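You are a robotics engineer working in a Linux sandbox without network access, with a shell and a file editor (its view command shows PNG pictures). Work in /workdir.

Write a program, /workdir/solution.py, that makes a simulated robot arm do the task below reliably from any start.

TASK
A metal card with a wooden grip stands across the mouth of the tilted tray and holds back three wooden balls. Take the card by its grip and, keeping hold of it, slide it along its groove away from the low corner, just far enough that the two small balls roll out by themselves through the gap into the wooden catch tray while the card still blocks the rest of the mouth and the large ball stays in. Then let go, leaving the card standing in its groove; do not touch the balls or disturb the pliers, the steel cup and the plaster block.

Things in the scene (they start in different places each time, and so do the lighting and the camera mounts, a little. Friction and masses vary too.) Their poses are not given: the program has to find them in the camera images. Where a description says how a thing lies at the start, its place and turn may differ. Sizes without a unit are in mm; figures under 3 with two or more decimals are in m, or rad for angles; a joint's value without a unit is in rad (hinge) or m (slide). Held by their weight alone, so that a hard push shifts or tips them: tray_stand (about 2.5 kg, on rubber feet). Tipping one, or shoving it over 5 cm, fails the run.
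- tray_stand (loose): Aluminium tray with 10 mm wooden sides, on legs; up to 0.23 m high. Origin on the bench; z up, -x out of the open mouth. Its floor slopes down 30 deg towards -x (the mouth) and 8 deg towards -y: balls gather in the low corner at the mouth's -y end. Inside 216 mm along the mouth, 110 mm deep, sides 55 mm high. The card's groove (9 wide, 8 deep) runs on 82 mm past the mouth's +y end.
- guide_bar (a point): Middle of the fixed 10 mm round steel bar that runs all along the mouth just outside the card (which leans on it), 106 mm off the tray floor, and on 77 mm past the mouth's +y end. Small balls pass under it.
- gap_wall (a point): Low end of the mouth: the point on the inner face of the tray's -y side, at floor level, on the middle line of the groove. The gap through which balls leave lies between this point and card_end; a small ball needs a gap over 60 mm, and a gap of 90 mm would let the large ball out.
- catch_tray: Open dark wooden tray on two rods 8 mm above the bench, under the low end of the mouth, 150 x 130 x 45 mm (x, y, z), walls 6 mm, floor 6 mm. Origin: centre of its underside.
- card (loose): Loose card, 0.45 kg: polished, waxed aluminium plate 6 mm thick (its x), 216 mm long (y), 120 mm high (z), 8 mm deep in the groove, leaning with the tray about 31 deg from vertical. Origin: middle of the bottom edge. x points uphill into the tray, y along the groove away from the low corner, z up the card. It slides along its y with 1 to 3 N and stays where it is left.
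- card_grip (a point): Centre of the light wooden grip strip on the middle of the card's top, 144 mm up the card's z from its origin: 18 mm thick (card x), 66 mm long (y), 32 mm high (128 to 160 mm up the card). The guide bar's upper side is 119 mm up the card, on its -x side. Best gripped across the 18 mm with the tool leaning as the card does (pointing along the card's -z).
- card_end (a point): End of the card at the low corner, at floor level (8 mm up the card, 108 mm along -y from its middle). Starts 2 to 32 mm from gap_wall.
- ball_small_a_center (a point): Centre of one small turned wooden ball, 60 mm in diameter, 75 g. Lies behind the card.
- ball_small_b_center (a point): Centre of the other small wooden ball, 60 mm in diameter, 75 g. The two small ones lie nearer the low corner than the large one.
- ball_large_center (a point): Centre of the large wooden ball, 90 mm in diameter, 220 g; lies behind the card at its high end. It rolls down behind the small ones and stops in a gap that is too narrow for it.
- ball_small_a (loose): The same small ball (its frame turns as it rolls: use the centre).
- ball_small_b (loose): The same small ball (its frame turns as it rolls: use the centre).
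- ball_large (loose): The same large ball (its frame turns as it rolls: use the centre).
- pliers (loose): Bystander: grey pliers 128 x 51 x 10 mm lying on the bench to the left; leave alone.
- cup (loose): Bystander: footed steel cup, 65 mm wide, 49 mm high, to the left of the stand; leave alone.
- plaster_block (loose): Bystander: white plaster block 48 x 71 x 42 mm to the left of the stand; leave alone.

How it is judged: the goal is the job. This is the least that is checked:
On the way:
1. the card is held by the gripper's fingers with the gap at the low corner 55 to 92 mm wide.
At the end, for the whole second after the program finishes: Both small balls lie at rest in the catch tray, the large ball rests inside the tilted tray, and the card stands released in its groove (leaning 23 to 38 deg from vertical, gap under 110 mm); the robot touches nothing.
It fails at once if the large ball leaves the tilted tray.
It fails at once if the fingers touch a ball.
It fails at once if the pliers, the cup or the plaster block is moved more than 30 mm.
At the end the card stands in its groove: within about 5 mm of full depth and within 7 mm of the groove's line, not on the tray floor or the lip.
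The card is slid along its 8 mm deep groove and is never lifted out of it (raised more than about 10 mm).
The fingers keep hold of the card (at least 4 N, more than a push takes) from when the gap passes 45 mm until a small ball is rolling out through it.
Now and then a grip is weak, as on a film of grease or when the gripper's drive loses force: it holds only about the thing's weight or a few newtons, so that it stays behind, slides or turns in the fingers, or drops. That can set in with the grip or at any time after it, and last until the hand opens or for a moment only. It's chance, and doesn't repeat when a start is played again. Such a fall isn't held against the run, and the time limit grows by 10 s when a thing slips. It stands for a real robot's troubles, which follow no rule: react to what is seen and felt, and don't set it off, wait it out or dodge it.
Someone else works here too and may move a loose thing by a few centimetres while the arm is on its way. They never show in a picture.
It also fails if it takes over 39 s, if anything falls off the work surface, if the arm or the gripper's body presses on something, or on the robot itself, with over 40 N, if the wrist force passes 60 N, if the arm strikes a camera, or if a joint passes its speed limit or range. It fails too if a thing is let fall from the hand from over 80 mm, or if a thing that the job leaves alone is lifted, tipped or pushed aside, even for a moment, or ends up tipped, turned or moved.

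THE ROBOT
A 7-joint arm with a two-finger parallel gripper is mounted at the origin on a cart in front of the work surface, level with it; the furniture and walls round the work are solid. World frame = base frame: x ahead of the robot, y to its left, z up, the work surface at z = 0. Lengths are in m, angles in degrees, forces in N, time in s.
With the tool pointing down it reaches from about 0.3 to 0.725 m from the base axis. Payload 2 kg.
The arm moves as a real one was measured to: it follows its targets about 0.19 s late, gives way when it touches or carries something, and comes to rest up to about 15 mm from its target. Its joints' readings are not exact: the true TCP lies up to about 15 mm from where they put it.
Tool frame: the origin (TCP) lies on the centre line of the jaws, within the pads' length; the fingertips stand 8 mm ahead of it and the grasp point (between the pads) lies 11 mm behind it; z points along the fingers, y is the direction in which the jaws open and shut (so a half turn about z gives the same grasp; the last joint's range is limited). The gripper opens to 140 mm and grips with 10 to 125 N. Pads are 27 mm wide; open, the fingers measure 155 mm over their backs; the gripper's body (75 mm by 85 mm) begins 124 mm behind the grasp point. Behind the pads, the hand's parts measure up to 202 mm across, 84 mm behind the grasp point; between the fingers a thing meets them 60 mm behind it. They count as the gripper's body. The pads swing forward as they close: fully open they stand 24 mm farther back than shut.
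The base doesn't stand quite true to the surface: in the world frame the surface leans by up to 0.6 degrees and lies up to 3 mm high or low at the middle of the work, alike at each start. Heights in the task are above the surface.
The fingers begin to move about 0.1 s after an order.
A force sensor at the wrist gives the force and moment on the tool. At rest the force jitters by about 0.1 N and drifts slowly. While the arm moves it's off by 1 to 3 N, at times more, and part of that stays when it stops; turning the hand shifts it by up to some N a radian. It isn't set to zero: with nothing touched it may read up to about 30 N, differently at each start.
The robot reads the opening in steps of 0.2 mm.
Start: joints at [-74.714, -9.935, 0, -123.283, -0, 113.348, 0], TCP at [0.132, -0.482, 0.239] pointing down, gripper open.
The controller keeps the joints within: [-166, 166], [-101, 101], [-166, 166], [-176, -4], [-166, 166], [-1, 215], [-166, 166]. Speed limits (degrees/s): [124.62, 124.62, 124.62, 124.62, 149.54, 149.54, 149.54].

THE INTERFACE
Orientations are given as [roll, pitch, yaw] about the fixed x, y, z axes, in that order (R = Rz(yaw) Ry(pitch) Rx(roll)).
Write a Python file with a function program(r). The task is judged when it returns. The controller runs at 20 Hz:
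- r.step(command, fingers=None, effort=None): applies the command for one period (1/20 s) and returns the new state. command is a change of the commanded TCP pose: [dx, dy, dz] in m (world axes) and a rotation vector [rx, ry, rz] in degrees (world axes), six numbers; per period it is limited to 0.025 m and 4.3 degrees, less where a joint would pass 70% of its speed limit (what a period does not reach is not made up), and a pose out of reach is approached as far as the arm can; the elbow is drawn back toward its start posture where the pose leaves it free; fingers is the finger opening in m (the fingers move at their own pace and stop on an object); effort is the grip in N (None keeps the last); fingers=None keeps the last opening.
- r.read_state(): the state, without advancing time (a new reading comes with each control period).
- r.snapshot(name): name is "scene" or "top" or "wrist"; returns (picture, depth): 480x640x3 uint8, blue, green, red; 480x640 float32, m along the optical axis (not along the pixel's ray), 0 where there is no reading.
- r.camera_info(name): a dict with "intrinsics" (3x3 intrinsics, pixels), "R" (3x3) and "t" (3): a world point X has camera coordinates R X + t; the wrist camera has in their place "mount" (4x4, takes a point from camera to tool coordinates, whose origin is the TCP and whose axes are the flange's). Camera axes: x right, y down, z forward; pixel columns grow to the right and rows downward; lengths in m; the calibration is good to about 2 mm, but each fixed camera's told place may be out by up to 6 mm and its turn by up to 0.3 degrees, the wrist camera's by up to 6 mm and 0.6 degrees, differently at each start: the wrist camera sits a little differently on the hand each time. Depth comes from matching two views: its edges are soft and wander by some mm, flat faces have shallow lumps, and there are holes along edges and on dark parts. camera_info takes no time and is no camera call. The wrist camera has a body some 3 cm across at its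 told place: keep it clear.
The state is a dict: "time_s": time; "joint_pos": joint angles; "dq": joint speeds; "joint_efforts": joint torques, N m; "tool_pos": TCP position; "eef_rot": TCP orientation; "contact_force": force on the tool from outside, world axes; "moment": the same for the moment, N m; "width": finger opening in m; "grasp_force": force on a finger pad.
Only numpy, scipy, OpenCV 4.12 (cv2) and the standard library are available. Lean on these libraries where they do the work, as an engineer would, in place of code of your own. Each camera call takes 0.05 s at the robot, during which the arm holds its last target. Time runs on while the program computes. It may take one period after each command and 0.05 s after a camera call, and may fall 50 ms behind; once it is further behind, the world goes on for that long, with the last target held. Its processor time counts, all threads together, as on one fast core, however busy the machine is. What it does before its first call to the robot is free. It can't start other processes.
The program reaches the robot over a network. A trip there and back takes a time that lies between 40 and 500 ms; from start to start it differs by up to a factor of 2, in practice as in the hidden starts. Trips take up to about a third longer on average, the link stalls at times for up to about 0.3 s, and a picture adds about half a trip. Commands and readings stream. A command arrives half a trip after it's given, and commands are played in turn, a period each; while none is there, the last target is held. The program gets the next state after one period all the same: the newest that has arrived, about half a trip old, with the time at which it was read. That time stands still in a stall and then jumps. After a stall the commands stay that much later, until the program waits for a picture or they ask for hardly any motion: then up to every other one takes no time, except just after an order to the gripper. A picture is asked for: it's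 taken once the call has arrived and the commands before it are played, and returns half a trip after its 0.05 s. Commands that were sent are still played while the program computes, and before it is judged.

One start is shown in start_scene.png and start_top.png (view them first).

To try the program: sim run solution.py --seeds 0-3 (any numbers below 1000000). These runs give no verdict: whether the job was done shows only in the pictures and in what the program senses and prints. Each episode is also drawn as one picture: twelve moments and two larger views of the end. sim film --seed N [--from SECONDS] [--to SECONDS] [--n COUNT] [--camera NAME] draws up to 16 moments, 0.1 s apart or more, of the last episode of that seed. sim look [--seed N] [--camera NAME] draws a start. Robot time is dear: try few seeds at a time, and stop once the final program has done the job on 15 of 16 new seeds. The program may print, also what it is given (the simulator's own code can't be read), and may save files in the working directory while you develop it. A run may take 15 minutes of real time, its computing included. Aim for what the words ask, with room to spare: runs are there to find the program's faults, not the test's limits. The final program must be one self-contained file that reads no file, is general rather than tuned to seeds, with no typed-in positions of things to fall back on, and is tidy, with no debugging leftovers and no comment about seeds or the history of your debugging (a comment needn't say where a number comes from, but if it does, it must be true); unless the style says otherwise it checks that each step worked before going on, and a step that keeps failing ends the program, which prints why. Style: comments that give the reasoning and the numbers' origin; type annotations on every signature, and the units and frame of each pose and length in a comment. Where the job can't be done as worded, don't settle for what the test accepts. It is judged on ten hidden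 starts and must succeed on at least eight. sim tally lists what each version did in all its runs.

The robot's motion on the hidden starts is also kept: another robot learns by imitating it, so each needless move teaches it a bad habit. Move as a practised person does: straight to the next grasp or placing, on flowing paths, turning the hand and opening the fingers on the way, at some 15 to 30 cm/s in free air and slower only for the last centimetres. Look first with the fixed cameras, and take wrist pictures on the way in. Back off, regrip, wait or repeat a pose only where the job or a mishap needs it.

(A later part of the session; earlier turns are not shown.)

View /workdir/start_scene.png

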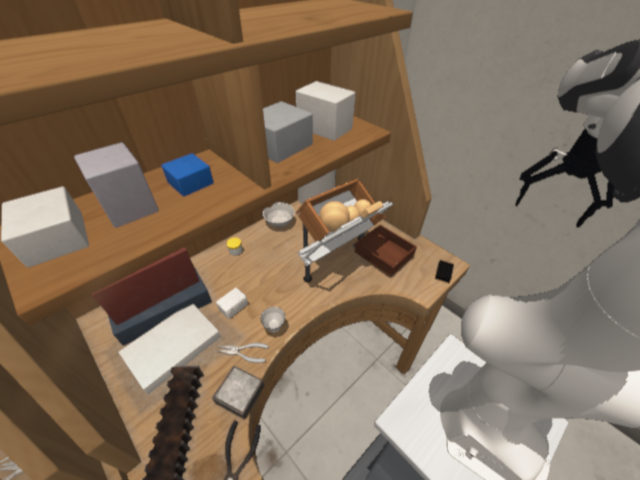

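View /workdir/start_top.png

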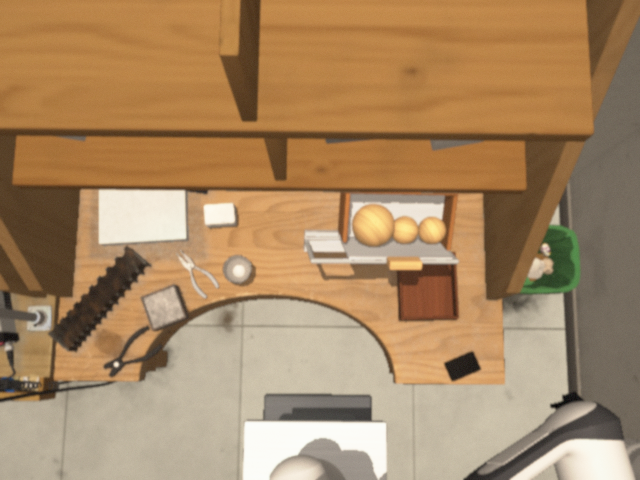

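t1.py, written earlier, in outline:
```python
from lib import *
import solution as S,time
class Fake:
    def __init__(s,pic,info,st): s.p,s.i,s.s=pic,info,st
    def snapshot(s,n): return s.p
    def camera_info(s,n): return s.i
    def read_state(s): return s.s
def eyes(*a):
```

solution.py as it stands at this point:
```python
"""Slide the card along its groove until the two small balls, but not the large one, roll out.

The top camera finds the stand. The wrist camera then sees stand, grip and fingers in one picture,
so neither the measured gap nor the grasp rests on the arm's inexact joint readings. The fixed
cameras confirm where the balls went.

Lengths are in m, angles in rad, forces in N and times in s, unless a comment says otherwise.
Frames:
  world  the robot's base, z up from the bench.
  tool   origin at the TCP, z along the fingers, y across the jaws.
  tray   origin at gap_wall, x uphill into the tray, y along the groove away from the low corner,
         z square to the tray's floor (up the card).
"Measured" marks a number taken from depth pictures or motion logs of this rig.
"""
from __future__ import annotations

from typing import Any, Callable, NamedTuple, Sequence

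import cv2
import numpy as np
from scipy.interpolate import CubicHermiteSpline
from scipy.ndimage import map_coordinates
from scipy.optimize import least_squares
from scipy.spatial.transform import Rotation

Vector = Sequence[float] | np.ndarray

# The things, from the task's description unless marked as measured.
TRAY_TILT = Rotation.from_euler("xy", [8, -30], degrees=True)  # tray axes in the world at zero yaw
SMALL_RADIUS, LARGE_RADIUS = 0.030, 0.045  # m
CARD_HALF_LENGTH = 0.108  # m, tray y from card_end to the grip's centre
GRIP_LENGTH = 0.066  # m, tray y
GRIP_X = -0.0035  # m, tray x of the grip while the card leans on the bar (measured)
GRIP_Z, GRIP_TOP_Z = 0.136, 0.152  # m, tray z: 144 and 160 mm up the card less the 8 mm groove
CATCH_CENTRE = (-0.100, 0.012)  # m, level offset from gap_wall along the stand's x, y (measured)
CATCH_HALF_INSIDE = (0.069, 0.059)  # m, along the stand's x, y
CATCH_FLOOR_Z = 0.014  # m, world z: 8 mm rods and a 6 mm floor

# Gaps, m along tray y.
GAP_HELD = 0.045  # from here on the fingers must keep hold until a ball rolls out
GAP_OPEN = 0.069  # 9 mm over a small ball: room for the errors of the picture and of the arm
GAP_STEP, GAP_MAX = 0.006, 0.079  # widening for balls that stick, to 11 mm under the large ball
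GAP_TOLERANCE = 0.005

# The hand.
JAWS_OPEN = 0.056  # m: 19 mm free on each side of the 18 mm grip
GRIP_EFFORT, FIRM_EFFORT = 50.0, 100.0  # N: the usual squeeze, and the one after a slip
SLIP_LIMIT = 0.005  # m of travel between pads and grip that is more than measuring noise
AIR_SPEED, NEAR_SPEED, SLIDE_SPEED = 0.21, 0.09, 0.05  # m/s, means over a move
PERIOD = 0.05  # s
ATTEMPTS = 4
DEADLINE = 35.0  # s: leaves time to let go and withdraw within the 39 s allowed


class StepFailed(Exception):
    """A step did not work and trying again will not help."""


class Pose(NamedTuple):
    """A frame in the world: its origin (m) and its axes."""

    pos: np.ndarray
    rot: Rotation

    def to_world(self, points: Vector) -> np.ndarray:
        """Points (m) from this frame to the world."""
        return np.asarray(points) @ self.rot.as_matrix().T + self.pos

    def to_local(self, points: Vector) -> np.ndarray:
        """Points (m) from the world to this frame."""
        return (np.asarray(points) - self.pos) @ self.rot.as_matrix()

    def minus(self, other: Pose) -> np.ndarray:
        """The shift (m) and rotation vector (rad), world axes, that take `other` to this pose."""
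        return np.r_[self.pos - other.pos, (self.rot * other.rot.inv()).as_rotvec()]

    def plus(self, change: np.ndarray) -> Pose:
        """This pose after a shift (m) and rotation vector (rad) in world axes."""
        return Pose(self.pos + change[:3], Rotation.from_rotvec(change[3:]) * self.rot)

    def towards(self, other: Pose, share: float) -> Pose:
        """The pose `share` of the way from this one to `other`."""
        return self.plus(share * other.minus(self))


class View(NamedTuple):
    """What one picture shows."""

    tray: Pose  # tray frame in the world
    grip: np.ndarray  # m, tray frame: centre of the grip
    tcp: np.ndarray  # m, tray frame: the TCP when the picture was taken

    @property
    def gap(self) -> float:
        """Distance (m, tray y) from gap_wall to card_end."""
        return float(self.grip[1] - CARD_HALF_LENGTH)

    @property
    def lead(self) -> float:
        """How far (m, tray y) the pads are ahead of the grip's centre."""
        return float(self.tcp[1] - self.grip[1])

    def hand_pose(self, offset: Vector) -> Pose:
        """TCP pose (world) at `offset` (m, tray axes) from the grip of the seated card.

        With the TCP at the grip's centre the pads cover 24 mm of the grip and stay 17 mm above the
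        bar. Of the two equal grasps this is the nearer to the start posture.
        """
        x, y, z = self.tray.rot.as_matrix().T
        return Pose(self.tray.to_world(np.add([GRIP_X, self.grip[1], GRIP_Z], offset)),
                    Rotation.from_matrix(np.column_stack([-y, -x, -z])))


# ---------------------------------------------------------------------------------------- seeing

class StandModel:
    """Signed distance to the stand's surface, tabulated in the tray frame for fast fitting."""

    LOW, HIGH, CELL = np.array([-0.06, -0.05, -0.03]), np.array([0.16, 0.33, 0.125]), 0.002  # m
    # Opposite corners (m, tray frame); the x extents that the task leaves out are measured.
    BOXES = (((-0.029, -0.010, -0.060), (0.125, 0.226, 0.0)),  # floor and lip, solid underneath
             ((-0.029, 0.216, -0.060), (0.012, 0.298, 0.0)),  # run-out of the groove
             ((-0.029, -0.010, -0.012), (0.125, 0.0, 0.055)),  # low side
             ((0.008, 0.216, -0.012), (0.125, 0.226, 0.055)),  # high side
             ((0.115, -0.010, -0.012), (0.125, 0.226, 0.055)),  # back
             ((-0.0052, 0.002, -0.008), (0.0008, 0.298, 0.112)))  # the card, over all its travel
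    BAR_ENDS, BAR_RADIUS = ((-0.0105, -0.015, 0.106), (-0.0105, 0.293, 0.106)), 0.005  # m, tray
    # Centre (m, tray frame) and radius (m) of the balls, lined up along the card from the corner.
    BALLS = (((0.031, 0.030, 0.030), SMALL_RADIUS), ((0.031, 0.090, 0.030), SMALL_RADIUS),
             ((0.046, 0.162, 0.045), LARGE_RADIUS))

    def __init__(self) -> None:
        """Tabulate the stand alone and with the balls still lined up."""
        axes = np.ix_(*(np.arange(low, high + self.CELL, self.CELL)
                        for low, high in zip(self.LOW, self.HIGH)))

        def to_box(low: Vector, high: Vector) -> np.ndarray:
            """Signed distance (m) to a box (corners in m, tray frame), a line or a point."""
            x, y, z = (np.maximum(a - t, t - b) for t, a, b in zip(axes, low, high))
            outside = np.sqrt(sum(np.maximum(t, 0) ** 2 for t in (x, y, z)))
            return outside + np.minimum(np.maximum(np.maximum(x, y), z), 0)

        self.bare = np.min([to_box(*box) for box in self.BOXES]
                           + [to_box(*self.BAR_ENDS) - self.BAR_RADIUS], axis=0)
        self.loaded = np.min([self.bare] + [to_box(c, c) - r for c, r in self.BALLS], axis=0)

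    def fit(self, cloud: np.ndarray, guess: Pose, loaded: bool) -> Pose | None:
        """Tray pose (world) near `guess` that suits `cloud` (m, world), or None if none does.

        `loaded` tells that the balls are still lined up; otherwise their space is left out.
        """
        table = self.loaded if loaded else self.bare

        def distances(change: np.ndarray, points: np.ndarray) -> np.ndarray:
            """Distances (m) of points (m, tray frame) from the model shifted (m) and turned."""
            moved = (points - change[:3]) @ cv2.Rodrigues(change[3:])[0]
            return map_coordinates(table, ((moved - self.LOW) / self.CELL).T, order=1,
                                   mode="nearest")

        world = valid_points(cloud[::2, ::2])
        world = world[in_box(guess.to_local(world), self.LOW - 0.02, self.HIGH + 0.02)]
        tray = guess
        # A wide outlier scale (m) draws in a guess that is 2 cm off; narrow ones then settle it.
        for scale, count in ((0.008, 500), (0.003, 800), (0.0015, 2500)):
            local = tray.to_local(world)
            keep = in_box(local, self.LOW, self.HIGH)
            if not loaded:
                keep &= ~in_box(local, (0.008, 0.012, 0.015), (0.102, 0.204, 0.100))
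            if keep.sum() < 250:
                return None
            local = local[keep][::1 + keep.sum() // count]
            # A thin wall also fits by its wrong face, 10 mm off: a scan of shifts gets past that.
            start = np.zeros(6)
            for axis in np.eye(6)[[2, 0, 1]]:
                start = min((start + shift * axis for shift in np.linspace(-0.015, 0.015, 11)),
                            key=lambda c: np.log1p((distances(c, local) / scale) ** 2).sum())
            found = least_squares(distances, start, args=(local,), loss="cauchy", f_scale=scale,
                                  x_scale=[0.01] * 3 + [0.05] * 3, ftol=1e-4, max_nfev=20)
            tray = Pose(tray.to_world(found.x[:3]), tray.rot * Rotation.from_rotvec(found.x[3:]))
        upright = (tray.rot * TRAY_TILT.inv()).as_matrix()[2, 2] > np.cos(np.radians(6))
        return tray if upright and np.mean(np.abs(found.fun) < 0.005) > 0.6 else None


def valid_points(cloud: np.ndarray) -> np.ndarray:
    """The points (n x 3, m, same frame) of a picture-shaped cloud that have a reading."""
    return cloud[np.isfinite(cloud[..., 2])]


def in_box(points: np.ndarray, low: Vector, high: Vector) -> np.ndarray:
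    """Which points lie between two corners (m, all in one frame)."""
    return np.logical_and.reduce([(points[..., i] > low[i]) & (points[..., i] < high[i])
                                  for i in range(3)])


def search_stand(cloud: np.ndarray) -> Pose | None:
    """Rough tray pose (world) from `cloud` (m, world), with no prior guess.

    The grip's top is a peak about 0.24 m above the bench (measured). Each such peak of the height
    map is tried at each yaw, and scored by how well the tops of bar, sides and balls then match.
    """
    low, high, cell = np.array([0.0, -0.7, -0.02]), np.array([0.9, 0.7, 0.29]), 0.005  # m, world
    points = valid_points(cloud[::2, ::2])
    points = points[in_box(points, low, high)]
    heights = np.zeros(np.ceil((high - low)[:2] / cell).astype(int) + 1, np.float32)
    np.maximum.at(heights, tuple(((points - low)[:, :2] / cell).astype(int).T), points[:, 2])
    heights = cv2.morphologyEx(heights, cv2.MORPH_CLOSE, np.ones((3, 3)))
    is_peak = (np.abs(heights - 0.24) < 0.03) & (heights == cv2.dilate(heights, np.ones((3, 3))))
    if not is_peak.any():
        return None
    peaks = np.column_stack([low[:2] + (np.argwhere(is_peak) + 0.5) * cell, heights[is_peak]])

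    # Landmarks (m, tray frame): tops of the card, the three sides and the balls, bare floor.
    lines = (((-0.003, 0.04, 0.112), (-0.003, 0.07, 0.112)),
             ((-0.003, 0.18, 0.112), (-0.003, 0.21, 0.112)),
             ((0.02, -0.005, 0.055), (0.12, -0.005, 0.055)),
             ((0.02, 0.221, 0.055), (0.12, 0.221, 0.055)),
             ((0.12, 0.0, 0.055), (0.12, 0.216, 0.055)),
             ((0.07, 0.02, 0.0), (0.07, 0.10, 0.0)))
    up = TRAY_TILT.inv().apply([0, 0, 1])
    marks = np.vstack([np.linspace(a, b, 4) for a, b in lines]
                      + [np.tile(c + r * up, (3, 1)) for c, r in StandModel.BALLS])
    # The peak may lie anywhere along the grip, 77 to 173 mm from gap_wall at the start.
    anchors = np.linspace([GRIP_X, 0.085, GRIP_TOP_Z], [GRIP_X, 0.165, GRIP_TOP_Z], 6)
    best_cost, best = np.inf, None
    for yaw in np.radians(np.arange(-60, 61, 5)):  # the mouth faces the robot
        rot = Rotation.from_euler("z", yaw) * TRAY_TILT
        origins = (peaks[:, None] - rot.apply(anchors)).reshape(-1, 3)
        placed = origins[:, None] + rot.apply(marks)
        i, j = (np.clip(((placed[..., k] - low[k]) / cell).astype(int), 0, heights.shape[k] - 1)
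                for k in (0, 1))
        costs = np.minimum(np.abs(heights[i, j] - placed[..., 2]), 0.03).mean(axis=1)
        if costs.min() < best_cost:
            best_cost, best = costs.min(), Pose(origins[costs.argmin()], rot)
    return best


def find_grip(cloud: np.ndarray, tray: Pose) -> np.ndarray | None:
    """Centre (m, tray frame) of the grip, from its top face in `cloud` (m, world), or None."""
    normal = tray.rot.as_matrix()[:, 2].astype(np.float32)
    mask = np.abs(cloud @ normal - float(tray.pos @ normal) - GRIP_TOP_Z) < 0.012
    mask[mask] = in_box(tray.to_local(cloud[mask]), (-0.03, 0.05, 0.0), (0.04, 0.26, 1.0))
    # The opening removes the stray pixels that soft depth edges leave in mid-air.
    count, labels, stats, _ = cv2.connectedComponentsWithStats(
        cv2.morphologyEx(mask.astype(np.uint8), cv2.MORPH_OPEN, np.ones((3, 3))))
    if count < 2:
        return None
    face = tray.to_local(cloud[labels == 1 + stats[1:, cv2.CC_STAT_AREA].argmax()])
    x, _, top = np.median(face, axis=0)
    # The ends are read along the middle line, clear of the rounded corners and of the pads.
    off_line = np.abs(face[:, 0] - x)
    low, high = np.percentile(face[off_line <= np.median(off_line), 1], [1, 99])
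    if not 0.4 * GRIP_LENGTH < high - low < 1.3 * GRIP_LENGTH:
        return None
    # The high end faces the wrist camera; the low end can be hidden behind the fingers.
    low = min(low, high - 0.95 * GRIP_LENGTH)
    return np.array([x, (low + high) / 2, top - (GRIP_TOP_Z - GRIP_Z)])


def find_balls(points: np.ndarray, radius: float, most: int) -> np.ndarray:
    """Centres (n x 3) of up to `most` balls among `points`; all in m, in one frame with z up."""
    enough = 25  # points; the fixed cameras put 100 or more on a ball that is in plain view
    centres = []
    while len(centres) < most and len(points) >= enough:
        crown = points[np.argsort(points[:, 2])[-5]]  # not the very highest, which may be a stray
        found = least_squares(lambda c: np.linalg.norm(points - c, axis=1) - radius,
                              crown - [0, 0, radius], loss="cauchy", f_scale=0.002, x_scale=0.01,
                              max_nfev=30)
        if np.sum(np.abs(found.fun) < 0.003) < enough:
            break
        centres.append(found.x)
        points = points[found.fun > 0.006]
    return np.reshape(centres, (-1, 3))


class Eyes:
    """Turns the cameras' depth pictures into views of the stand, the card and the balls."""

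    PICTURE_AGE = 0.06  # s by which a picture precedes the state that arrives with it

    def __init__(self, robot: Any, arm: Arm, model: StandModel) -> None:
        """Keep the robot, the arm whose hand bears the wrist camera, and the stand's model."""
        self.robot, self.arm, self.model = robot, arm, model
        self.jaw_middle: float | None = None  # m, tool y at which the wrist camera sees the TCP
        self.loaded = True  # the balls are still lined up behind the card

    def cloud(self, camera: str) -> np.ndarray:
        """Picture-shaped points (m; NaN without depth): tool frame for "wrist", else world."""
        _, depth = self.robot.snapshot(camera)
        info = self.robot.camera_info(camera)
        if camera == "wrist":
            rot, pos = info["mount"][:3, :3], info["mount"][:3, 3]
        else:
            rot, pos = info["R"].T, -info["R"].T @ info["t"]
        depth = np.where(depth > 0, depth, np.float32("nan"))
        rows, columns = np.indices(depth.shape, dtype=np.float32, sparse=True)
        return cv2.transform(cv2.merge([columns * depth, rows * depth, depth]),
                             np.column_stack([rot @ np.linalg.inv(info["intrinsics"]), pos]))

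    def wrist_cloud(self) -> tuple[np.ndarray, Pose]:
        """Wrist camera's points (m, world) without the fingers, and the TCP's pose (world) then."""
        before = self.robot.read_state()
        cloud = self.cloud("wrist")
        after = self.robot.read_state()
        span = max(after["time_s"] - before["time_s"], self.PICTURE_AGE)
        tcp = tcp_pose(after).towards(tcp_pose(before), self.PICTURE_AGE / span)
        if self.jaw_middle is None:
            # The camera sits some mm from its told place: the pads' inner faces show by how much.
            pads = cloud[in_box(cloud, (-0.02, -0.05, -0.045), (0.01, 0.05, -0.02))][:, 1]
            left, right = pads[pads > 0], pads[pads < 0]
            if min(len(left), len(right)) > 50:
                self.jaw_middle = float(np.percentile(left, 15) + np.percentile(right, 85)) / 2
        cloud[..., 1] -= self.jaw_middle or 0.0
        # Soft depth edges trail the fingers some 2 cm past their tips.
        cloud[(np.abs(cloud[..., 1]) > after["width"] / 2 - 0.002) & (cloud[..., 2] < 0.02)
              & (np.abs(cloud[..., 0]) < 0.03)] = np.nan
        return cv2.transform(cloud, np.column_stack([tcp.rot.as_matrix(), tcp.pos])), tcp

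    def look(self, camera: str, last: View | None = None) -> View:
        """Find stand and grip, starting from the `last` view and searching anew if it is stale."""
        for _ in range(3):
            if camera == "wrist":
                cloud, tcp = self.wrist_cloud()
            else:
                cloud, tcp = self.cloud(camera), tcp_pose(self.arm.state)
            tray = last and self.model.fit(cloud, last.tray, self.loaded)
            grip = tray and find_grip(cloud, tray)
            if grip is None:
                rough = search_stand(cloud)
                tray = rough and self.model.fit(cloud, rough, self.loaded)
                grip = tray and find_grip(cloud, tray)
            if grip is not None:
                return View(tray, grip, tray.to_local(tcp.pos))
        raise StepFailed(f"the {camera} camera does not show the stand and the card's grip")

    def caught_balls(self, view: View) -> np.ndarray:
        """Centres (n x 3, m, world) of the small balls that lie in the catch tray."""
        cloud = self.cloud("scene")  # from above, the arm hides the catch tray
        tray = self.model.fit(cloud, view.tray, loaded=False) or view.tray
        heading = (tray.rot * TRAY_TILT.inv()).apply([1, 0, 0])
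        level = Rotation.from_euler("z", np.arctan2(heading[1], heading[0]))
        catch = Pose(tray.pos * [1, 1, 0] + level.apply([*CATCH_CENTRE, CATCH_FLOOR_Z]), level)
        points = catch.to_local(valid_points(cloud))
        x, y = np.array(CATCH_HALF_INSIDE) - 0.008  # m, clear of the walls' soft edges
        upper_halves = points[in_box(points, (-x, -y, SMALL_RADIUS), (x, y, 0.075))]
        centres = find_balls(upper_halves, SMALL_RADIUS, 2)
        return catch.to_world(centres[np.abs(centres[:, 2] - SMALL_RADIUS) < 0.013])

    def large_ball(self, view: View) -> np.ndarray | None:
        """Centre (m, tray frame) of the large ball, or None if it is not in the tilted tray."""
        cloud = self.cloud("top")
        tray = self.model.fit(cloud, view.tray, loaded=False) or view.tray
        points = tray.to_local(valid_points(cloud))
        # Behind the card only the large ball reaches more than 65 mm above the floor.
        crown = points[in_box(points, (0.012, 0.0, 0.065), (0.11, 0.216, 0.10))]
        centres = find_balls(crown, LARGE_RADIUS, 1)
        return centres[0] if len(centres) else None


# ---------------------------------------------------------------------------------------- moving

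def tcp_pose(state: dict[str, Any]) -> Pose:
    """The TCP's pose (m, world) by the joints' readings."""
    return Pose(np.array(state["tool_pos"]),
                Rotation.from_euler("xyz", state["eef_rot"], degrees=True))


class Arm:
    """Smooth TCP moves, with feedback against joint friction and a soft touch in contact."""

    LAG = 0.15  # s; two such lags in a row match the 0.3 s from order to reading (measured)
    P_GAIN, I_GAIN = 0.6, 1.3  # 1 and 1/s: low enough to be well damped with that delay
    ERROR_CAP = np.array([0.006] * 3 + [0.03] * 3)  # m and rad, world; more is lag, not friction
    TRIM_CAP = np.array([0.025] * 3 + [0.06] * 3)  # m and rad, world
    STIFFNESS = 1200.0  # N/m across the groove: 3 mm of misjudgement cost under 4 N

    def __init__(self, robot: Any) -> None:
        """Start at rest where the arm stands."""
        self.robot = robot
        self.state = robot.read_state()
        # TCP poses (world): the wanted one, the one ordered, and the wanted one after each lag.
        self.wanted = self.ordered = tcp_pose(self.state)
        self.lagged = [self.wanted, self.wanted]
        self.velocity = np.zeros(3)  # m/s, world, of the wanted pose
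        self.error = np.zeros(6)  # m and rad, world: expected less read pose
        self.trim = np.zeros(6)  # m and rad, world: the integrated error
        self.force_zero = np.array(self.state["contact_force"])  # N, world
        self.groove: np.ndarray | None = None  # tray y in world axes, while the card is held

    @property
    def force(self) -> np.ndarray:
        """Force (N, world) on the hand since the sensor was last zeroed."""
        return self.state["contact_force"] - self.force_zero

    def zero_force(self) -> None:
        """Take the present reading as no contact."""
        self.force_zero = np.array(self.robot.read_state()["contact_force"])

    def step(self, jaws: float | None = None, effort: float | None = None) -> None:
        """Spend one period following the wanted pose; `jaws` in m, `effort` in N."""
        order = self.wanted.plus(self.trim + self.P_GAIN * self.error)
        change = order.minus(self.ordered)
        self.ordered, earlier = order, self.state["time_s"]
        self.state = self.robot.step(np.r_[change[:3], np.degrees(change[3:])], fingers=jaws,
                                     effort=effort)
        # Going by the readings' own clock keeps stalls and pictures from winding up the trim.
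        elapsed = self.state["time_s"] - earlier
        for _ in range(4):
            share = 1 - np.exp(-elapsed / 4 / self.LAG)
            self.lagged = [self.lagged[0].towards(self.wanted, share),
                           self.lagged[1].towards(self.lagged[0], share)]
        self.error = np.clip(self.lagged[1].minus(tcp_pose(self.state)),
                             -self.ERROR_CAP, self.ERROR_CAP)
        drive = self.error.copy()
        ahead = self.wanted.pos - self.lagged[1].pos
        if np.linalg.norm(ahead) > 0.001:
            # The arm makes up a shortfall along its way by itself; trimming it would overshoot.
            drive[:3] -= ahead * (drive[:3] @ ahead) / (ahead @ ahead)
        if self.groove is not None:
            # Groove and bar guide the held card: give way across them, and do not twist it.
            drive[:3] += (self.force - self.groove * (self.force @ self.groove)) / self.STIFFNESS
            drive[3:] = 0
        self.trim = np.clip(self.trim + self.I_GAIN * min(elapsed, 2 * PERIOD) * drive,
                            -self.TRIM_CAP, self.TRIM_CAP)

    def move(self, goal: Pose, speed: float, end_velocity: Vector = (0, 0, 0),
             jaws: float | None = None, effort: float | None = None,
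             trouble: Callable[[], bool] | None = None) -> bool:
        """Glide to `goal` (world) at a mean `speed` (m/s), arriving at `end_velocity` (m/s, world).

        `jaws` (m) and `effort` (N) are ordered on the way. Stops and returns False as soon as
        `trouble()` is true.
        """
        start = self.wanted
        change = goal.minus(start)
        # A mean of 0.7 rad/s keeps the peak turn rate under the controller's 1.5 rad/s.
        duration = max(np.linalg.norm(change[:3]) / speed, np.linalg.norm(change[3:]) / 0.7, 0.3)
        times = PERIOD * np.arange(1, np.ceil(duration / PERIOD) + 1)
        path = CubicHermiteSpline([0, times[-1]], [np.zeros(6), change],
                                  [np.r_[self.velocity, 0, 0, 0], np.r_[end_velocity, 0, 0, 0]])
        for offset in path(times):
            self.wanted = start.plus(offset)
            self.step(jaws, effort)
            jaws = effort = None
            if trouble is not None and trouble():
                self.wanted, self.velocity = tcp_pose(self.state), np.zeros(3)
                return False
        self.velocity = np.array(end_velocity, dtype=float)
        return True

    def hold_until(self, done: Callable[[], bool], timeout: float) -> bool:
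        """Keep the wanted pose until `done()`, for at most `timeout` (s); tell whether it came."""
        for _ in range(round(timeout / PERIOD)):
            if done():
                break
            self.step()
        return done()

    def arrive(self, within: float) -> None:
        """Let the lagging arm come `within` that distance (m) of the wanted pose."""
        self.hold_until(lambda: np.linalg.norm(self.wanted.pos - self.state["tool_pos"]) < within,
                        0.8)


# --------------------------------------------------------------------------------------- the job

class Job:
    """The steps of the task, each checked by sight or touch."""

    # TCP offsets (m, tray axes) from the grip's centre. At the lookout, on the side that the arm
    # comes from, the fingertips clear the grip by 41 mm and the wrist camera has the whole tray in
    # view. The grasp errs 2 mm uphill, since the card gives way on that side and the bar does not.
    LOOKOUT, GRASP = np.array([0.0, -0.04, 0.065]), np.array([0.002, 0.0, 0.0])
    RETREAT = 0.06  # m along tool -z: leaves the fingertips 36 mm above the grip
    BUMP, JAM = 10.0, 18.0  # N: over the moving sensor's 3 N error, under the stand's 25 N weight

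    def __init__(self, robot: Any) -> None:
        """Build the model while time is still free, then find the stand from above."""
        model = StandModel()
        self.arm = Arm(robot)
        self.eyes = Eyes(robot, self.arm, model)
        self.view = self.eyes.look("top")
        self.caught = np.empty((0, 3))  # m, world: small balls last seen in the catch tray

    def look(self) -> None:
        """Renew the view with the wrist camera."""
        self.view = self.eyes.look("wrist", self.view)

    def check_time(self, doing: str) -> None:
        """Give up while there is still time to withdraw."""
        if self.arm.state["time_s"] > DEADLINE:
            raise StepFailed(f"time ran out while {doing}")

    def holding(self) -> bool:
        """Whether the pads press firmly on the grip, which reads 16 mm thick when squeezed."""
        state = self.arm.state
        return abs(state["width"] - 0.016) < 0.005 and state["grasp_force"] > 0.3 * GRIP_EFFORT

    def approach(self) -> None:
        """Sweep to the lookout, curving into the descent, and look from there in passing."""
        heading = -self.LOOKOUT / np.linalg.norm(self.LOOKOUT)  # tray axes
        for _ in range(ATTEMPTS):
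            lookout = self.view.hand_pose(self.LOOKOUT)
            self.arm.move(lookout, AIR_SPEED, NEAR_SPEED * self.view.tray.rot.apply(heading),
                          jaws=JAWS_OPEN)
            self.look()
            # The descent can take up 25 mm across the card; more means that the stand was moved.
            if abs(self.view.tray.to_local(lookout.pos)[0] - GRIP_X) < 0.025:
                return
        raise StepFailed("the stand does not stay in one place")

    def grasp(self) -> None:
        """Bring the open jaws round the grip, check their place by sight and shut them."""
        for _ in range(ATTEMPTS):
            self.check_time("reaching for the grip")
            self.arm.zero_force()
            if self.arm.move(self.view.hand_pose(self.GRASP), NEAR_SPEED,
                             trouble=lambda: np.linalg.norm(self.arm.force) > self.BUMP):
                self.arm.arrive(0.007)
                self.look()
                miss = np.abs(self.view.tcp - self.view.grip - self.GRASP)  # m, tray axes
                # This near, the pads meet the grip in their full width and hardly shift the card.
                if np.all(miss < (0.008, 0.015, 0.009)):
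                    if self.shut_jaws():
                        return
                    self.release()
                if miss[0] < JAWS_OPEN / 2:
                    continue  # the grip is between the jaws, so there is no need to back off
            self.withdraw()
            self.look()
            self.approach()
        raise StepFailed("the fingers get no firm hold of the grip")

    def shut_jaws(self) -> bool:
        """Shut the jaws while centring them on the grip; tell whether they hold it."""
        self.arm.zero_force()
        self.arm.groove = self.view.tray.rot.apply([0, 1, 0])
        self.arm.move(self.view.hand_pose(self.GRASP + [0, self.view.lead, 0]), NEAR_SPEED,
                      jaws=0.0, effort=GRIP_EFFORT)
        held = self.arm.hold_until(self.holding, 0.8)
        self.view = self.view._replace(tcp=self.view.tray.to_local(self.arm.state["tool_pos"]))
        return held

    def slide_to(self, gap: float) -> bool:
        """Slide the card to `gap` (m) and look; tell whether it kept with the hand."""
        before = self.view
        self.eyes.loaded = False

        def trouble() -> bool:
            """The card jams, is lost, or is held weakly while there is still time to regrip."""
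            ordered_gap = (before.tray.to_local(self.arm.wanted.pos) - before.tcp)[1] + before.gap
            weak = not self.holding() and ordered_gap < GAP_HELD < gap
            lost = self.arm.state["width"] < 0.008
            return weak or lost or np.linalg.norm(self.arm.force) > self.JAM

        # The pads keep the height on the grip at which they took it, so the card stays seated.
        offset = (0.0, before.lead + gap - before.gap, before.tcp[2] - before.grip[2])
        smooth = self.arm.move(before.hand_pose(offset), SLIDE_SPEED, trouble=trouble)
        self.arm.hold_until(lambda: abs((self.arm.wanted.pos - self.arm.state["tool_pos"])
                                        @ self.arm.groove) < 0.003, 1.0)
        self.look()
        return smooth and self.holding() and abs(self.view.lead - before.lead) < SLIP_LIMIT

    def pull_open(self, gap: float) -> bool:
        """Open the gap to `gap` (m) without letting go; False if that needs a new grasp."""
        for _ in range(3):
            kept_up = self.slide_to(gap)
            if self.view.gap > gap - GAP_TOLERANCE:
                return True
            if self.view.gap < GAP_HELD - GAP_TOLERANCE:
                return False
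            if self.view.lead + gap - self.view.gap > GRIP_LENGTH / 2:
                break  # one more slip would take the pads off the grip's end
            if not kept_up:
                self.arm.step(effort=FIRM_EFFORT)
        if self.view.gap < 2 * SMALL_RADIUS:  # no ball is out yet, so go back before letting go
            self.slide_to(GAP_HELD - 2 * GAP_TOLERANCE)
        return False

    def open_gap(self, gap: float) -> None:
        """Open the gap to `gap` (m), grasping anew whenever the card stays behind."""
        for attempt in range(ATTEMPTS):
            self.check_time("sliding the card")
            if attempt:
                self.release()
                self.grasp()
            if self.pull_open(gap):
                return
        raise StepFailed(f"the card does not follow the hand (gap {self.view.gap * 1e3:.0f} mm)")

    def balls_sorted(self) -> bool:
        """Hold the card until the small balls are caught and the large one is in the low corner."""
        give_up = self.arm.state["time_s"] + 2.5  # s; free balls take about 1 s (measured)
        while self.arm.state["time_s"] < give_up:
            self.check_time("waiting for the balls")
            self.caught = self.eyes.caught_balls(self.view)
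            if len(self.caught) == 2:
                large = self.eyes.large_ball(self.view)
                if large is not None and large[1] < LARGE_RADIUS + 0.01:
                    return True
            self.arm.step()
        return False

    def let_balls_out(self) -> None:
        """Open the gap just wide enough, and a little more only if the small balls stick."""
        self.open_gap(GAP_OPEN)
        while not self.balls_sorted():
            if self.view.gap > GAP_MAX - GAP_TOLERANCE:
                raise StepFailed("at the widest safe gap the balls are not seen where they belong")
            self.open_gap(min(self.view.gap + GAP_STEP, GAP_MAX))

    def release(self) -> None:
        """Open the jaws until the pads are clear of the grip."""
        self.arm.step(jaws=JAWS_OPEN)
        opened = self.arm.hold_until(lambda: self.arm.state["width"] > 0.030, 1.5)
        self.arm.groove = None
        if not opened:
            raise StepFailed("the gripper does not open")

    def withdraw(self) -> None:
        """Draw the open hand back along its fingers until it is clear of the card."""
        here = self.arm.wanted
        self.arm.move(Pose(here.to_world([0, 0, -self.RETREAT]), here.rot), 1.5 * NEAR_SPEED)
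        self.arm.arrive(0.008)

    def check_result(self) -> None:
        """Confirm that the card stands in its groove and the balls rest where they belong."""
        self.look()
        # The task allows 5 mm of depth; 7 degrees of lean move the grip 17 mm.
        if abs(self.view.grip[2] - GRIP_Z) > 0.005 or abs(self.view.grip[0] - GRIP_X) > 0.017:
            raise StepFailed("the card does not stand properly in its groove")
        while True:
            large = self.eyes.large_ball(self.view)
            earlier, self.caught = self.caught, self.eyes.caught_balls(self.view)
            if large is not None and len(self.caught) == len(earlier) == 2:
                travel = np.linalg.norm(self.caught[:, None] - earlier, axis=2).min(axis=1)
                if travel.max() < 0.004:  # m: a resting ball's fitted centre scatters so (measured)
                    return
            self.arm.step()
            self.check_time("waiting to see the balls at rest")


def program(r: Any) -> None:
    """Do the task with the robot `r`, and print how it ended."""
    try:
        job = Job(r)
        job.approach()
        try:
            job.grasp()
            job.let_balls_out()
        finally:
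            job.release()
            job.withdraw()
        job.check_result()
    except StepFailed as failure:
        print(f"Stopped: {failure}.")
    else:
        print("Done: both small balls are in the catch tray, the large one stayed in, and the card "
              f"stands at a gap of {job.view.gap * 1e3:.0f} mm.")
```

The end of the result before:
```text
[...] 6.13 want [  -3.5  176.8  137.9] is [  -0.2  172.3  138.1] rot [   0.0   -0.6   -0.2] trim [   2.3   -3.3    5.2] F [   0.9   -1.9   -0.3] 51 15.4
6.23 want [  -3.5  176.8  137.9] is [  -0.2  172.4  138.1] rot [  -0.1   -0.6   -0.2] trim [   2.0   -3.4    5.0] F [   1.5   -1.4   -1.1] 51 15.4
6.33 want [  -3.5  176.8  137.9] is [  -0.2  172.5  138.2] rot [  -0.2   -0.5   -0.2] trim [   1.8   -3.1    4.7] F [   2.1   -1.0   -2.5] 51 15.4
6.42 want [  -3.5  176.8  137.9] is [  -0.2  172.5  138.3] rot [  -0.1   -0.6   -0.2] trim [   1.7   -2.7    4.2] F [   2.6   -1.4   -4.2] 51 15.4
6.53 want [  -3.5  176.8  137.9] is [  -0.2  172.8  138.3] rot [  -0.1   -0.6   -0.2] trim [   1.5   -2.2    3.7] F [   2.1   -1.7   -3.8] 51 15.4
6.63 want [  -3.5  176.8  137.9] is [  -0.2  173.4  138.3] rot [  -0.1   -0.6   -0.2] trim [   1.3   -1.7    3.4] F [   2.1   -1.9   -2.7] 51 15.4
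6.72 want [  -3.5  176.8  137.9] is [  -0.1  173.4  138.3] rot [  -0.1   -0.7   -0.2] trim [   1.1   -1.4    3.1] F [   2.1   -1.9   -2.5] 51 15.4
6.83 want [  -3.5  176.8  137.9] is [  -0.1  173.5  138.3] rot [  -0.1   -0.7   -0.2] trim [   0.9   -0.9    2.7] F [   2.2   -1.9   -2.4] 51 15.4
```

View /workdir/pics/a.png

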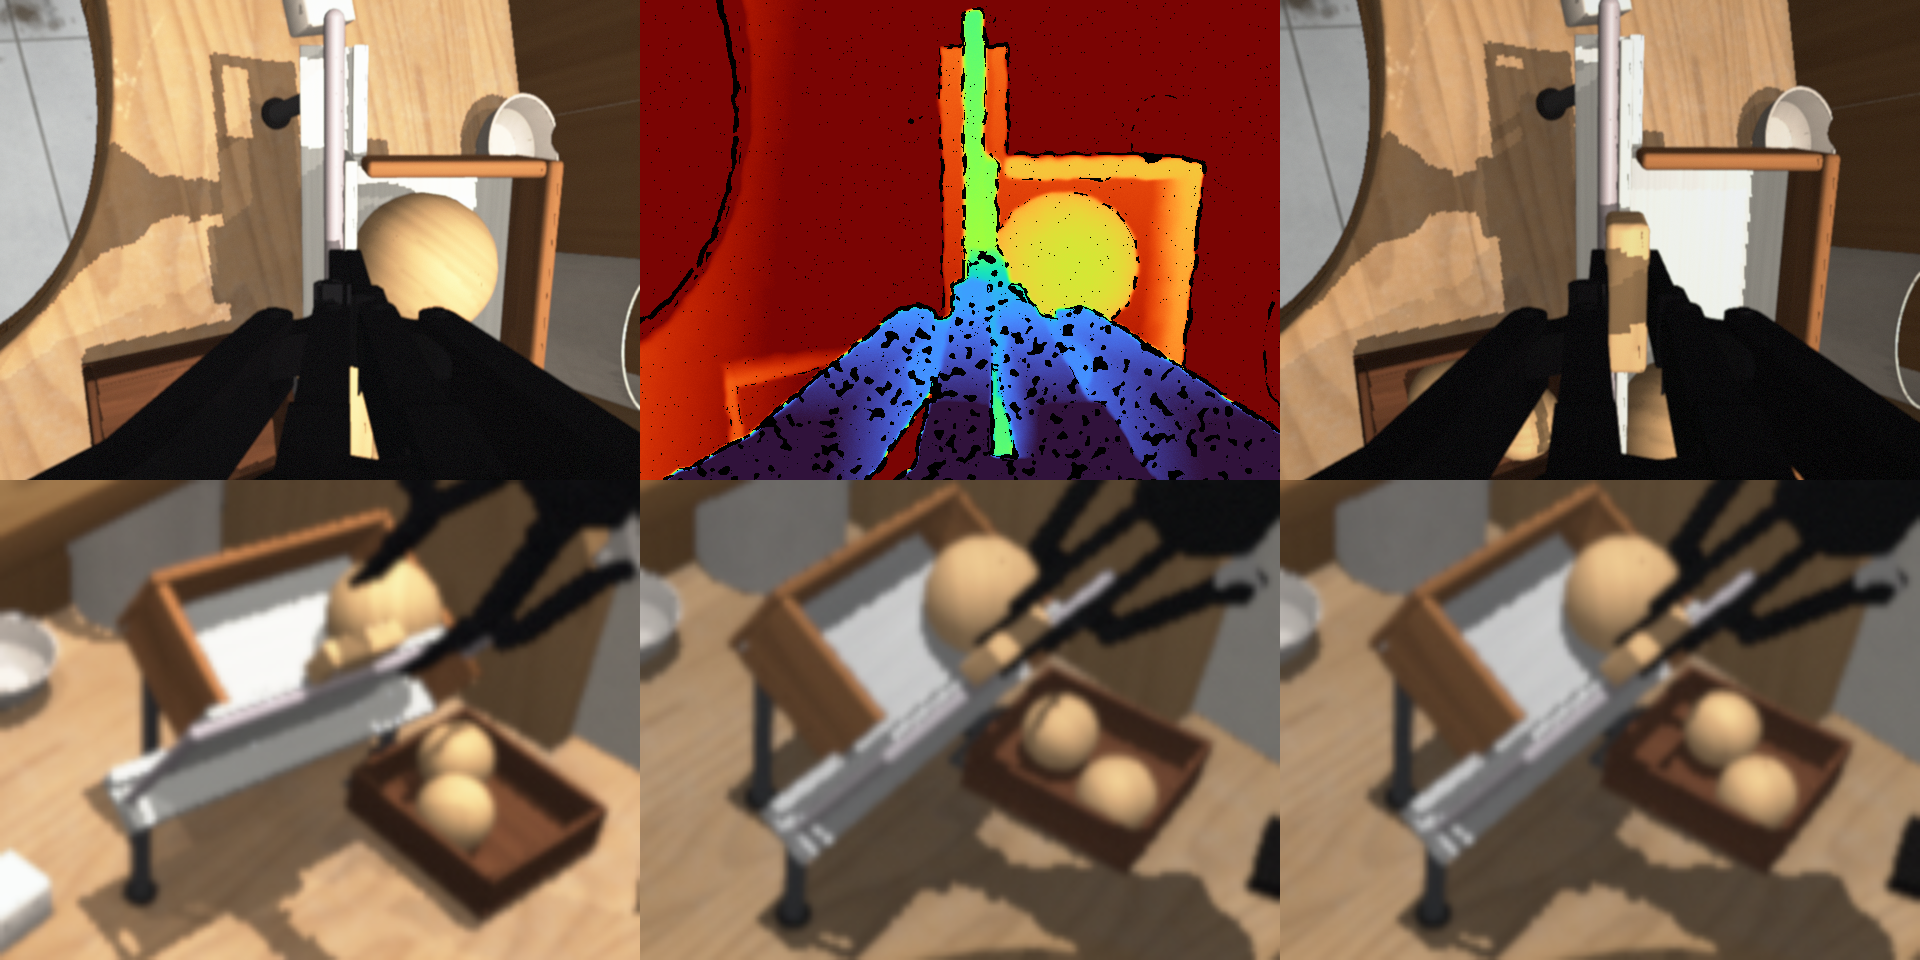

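```bash
cd /workdir; cat > ed.py <<'E'
s=open('solution.py').read()
def rep(a,b):
    global s
    assert s.count(a)==1,a
    s=s.replace(a,b)
def span(a,b,t):
    global s
    i=s.index(a);j=s.index(b,i);s=s[:i]+t+s[j:]
def save(): open('solution.py','w').write(s)
E
python3 - <<'E'
from ed import *
rep("from scipy.spatial.transform","from scipy.spatial.distance import cdist\nfrom scipy.spatial.transform")
span("    enough = 25","    return np.reshape(centres",'''    enough = 50  # points; a ball in plain view of a fixed camera gives about three times as many
    centres = []
    while len(centres) < most and len(points) >= enough:
        # Any point may be the top of a ball; the others vote on it.
        guesses = points[::1 + len(points) // 300] - [0, 0, radius]
        votes = np.abs(cdist(guesses, points) - radius) < 0.004
        best = votes.sum(axis=1).argmax()
        shell = points[votes[best]]
        if len(shell) < enough:
            break
        centres.append(least_squares(lambda c: np.linalg.norm(shell - c, axis=1) - radius,
                                     guesses[best], x_scale=0.01, max_nfev=20).x)
        points = points[np.linalg.norm(points - centres[-1], axis=1) > radius + 0.006]
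''')
rep("upper_halves = points[in_box(points, (-x, -y, SMALL_RADIUS), (x, y, 0.075))]\n        centres = find_balls(upper_halves, SMALL_RADIUS, 2)",
    "above_rim = points[in_box(points, (-x, -y, 0.039), (x, y, 0.075))]\n        centres = find_balls(above_rim, SMALL_RADIUS, 2)")
rep("SMALL_RADIUS) < 0.013]","SMALL_RADIUS) < 0.018]")
rep('''        points = catch.to_local(valid_points(cloud))
''','''        points = catch.to_local(valid_points(cloud))
        # The camera's told place errs by some mm; the bench round the catch tray gives true height.
        bench = points[in_box(points, (-0.2, -0.2, -0.035), (0.2, 0.2, 0.005))]
        points[:, 2] -= np.median(bench[:, 2]) + CATCH_FLOOR_Z
''')
span("    def holding(self)","    def approach(self",'''    def on_grip(self) -> bool:
        """Whether the jaws are shut on the grip, which reads 16 mm thick when squeezed."""
        return abs(self.arm.state["width"] - 0.016) < 0.005

    def holding(self) -> bool:
        """Whether the pads press on the grip with about the force asked for."""
        return self.on_grip() and self.arm.state["grasp_force"] > 0.7 * GRIP_EFFORT

''')
rep("NEAR_SPEED * self.view.tray.rot.apply(heading)","PASSING_SPEED * self.view.tray.rot.apply(heading)")
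rep("PERIOD = 0.05","PASSING_SPEED = 0.15  # m/s at the first wrist picture: the lagging arm coasts through the pause\nPERIOD = 0.05")
rep('''        for _ in range(ATTEMPTS):
            self.check_time("reaching for the grip")
            self.arm.zero_force()
            if self.arm.move(self.view.hand_pose(self.GRASP), NEAR_SPEED,''','''        for _ in range(ATTEMPTS):
            self.check_time("reaching for the grip")
            self.arm.zero_force()
            drift = self.DRIFT * min(self.view.tcp[2] - GRIP_Z, self.LOOKOUT[2])  # m, tray x
            if self.arm.move(self.view.hand_pose(self.GRASP + [drift, 0, 0]), NEAR_SPEED,''')
rep("    RETREAT = 0.06","    DRIFT = 0.1  # m per m of descent that the hand truly ends downhill of its readings (measured)\n    RETREAT = 0.06")
rep('''        self.view = self.view._replace(''','''        self.arm.set_pull(self.PULL)
        self.view = self.view._replace(''')
rep("    RETREAT = 0.06","    PULL = 0.003  # m along tray y, about what the arm gives way to the card's friction (measured)\n    RETREAT = 0.06")
rep('''    def step(self, jaws''','''    def set_pull(self, pull: float) -> None:
        """Make the orders run `pull` (m, tray y) ahead of the wanted pose along the groove."""
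        self.trim[:3] += self.groove * (pull - self.trim[:3] @ self.groove)

    def step(self, jaws''')
span("            ordered_gap = ","\n        # The pads keep",'''            reached = before.gap + (before.tray.to_local(self.arm.state["tool_pos"]) - before.tcp)[1]
            early = reached + self.RUN_ON < GAP_HELD < gap
            return (not self.on_grip() or (early and not self.holding())
                    or np.linalg.norm(self.arm.force) > self.JAM)
''')
rep("    RETREAT = 0.06","    RUN_ON = 0.012  # m along tray y allowed for the lagging arm to stop in\n    RETREAT = 0.06")
rep('''                                        @ self.arm.groove) < 0.003, 1.0)
''','''                                        @ self.arm.groove) < 0.004, 1.0)
        if not self.on_grip():
            self.release()  # jaws that have shut on nothing hide the grip from the camera
''')
rep("            if self.view.gap < GAP_HELD - GAP_TOLERANCE:","            if self.view.gap < GAP_HELD - GAP_TOLERANCE or not self.on_grip():")
save()
E
cat > t2.py <<'E'
from t1 import *
import glob,sys
rng=np.random.default_rng(0)
fr=[];ls=S.least_squares
def L(*a,**k):
    r=ls(*a,**k);fr.append((np.mean(abs(r.fun)<.005),len(r.fun)));return r
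S.least_squares=L
for f in sorted(glob.glob('data/c?.pkl')):
    d=pickle.load(open(f,'rb'));v=eyes(d['top'],d['top_i'],d['s0']).look('top');print('empty',eyes(d['scene'],d['scene_i'],d['s0']).caught_balls(v))
for f in sorted(glob.glob('data/r_*.pkl')):
    d=pickle.load(open(f,'rb'));v=None;first=True;out=[]
    for n,p,i,b,a in d['pics']:
        e=eyes(p,i,a);fr.clear()
        if v is None: v=e.look('top');out.append('top %.2f'%fr[-1][0])
        elif n=='wrist':
            e.loaded=first or (v.gap<.04 and a['width']>.03);v=e.look('wrist',v);out.append('w%d %.2f'%(e.loaded,fr[-1][0]))
            bad=[];amp=.06 if e.loaded else .012
            for k in range(20 if first else 5):
                c=np.r_[rng.uniform(-amp,amp,2),rng.uniform(-.008,.008),0,0,rng.uniform(-1,1)*amp*3]
                try:
                    u=e.look('wrist',v._replace(tray=v.tray.plus(c)))
                    if abs(u.gap-v.gap)>.002 or np.linalg.norm(u.tcp-v.tcp)>.003: bad.append((round((u.gap-v.gap)*1e3),round(float(fr[-1][0]),2)))
                except S.StepFailed: bad.append('none')
            first=False
            if bad:out.append(f'BAD{bad}')
        elif n=='scene':
            c=e.caught_balls(v);out.append('s %.2f %s %s'%(fr[2][0] if len(fr)>2 else 0,np.round(c[:,2]*1e3),[x[1] for x in fr[3:]]))
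    print(f,' | '.join(out))
E
OMP_NUM_THREADS=1 OPENBLAS_NUM_THREADS=1 python3 t2.py
```

```text
empty []
empty []
empty []
empty []
data/r_23729.pkl top 0.82 | w1 0.92 | w1 0.94 | w0 0.91 | w0 0.93 | s 0.89 [42. 43.] [167, 146] | w0 0.91 | s 0.87 [42. 43.] [176, 167] | s 0.89 [42. 42.] [162, 146] | s 0.87 [43. 42.] [173, 157] | s 0.88 [43. 42.] [166, 162]
data/r_59767.pkl top 0.80 | w1 0.93 | w1 0.91 | w1 0.93 | w0 0.94 | s 0.85 [43.] [159] | s 0.85 [41. 41.] [156, 134] | w0 0.91 | s 0.88 [39. 43.] [147, 126] | s 0.87 [41. 43.] [151, 133]
data/r_78146.pkl top 0.81 | w1 0.92 | w1 0.92 | w0 0.94 | s 0.88 [49. 40.] [230, 154] | w0 0.91 | s 0.89 [41. 43.] [179, 155] | s 0.89 [42. 42.] [177, 154]
data/r_81678.pkl top 0.83 | w1 0.92 | w1 0.92 | w1 0.93 | w0 0.94 | s 0.76 [43.] [175] | s 0.84 [41. 42.] [138, 89] | s 0.86 [43. 42.] [159, 104] | s 0.86 [44. 43.] [143, 107] | w0 0.92 | s 0.85 [43. 42.] [174, 108] | s 0.85 [44. 43.] [170, 99]
data/r_83669.pkl top 0.79 | w1 0.92 | w1 0.93 | w1 0.94 | w0 0.93 | w1 0.93 | w1 0.95 | w0 0.94 | s 0.87 [41. 42.] [164, 118] | w0 0.90 | s 0.86 [41. 41.] [168, 135] | s 0.85 [41. 42.] [163, 139]
data/r_85900.pkl top 0.82 | w1 0.92 | w1 0.93 | w1 0.94 | w0 0.96 | s 0.86 [44. 42.] [178, 128] | w0 0.91 | s 0.86 [41. 43.] [159, 113] | s 0.85 [39. 44.] [147, 114]
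data/r_97564.pkl top 0.79 | w1 0.94 | w1 0.93 | w1 0.93 | w0 0.94 | s 0.85 [43. 43.] [163, 123] | w0 0.90 | s 0.85 [43. 43.] [141, 116] | s 0.86 [41. 44.] [154, 152]
```

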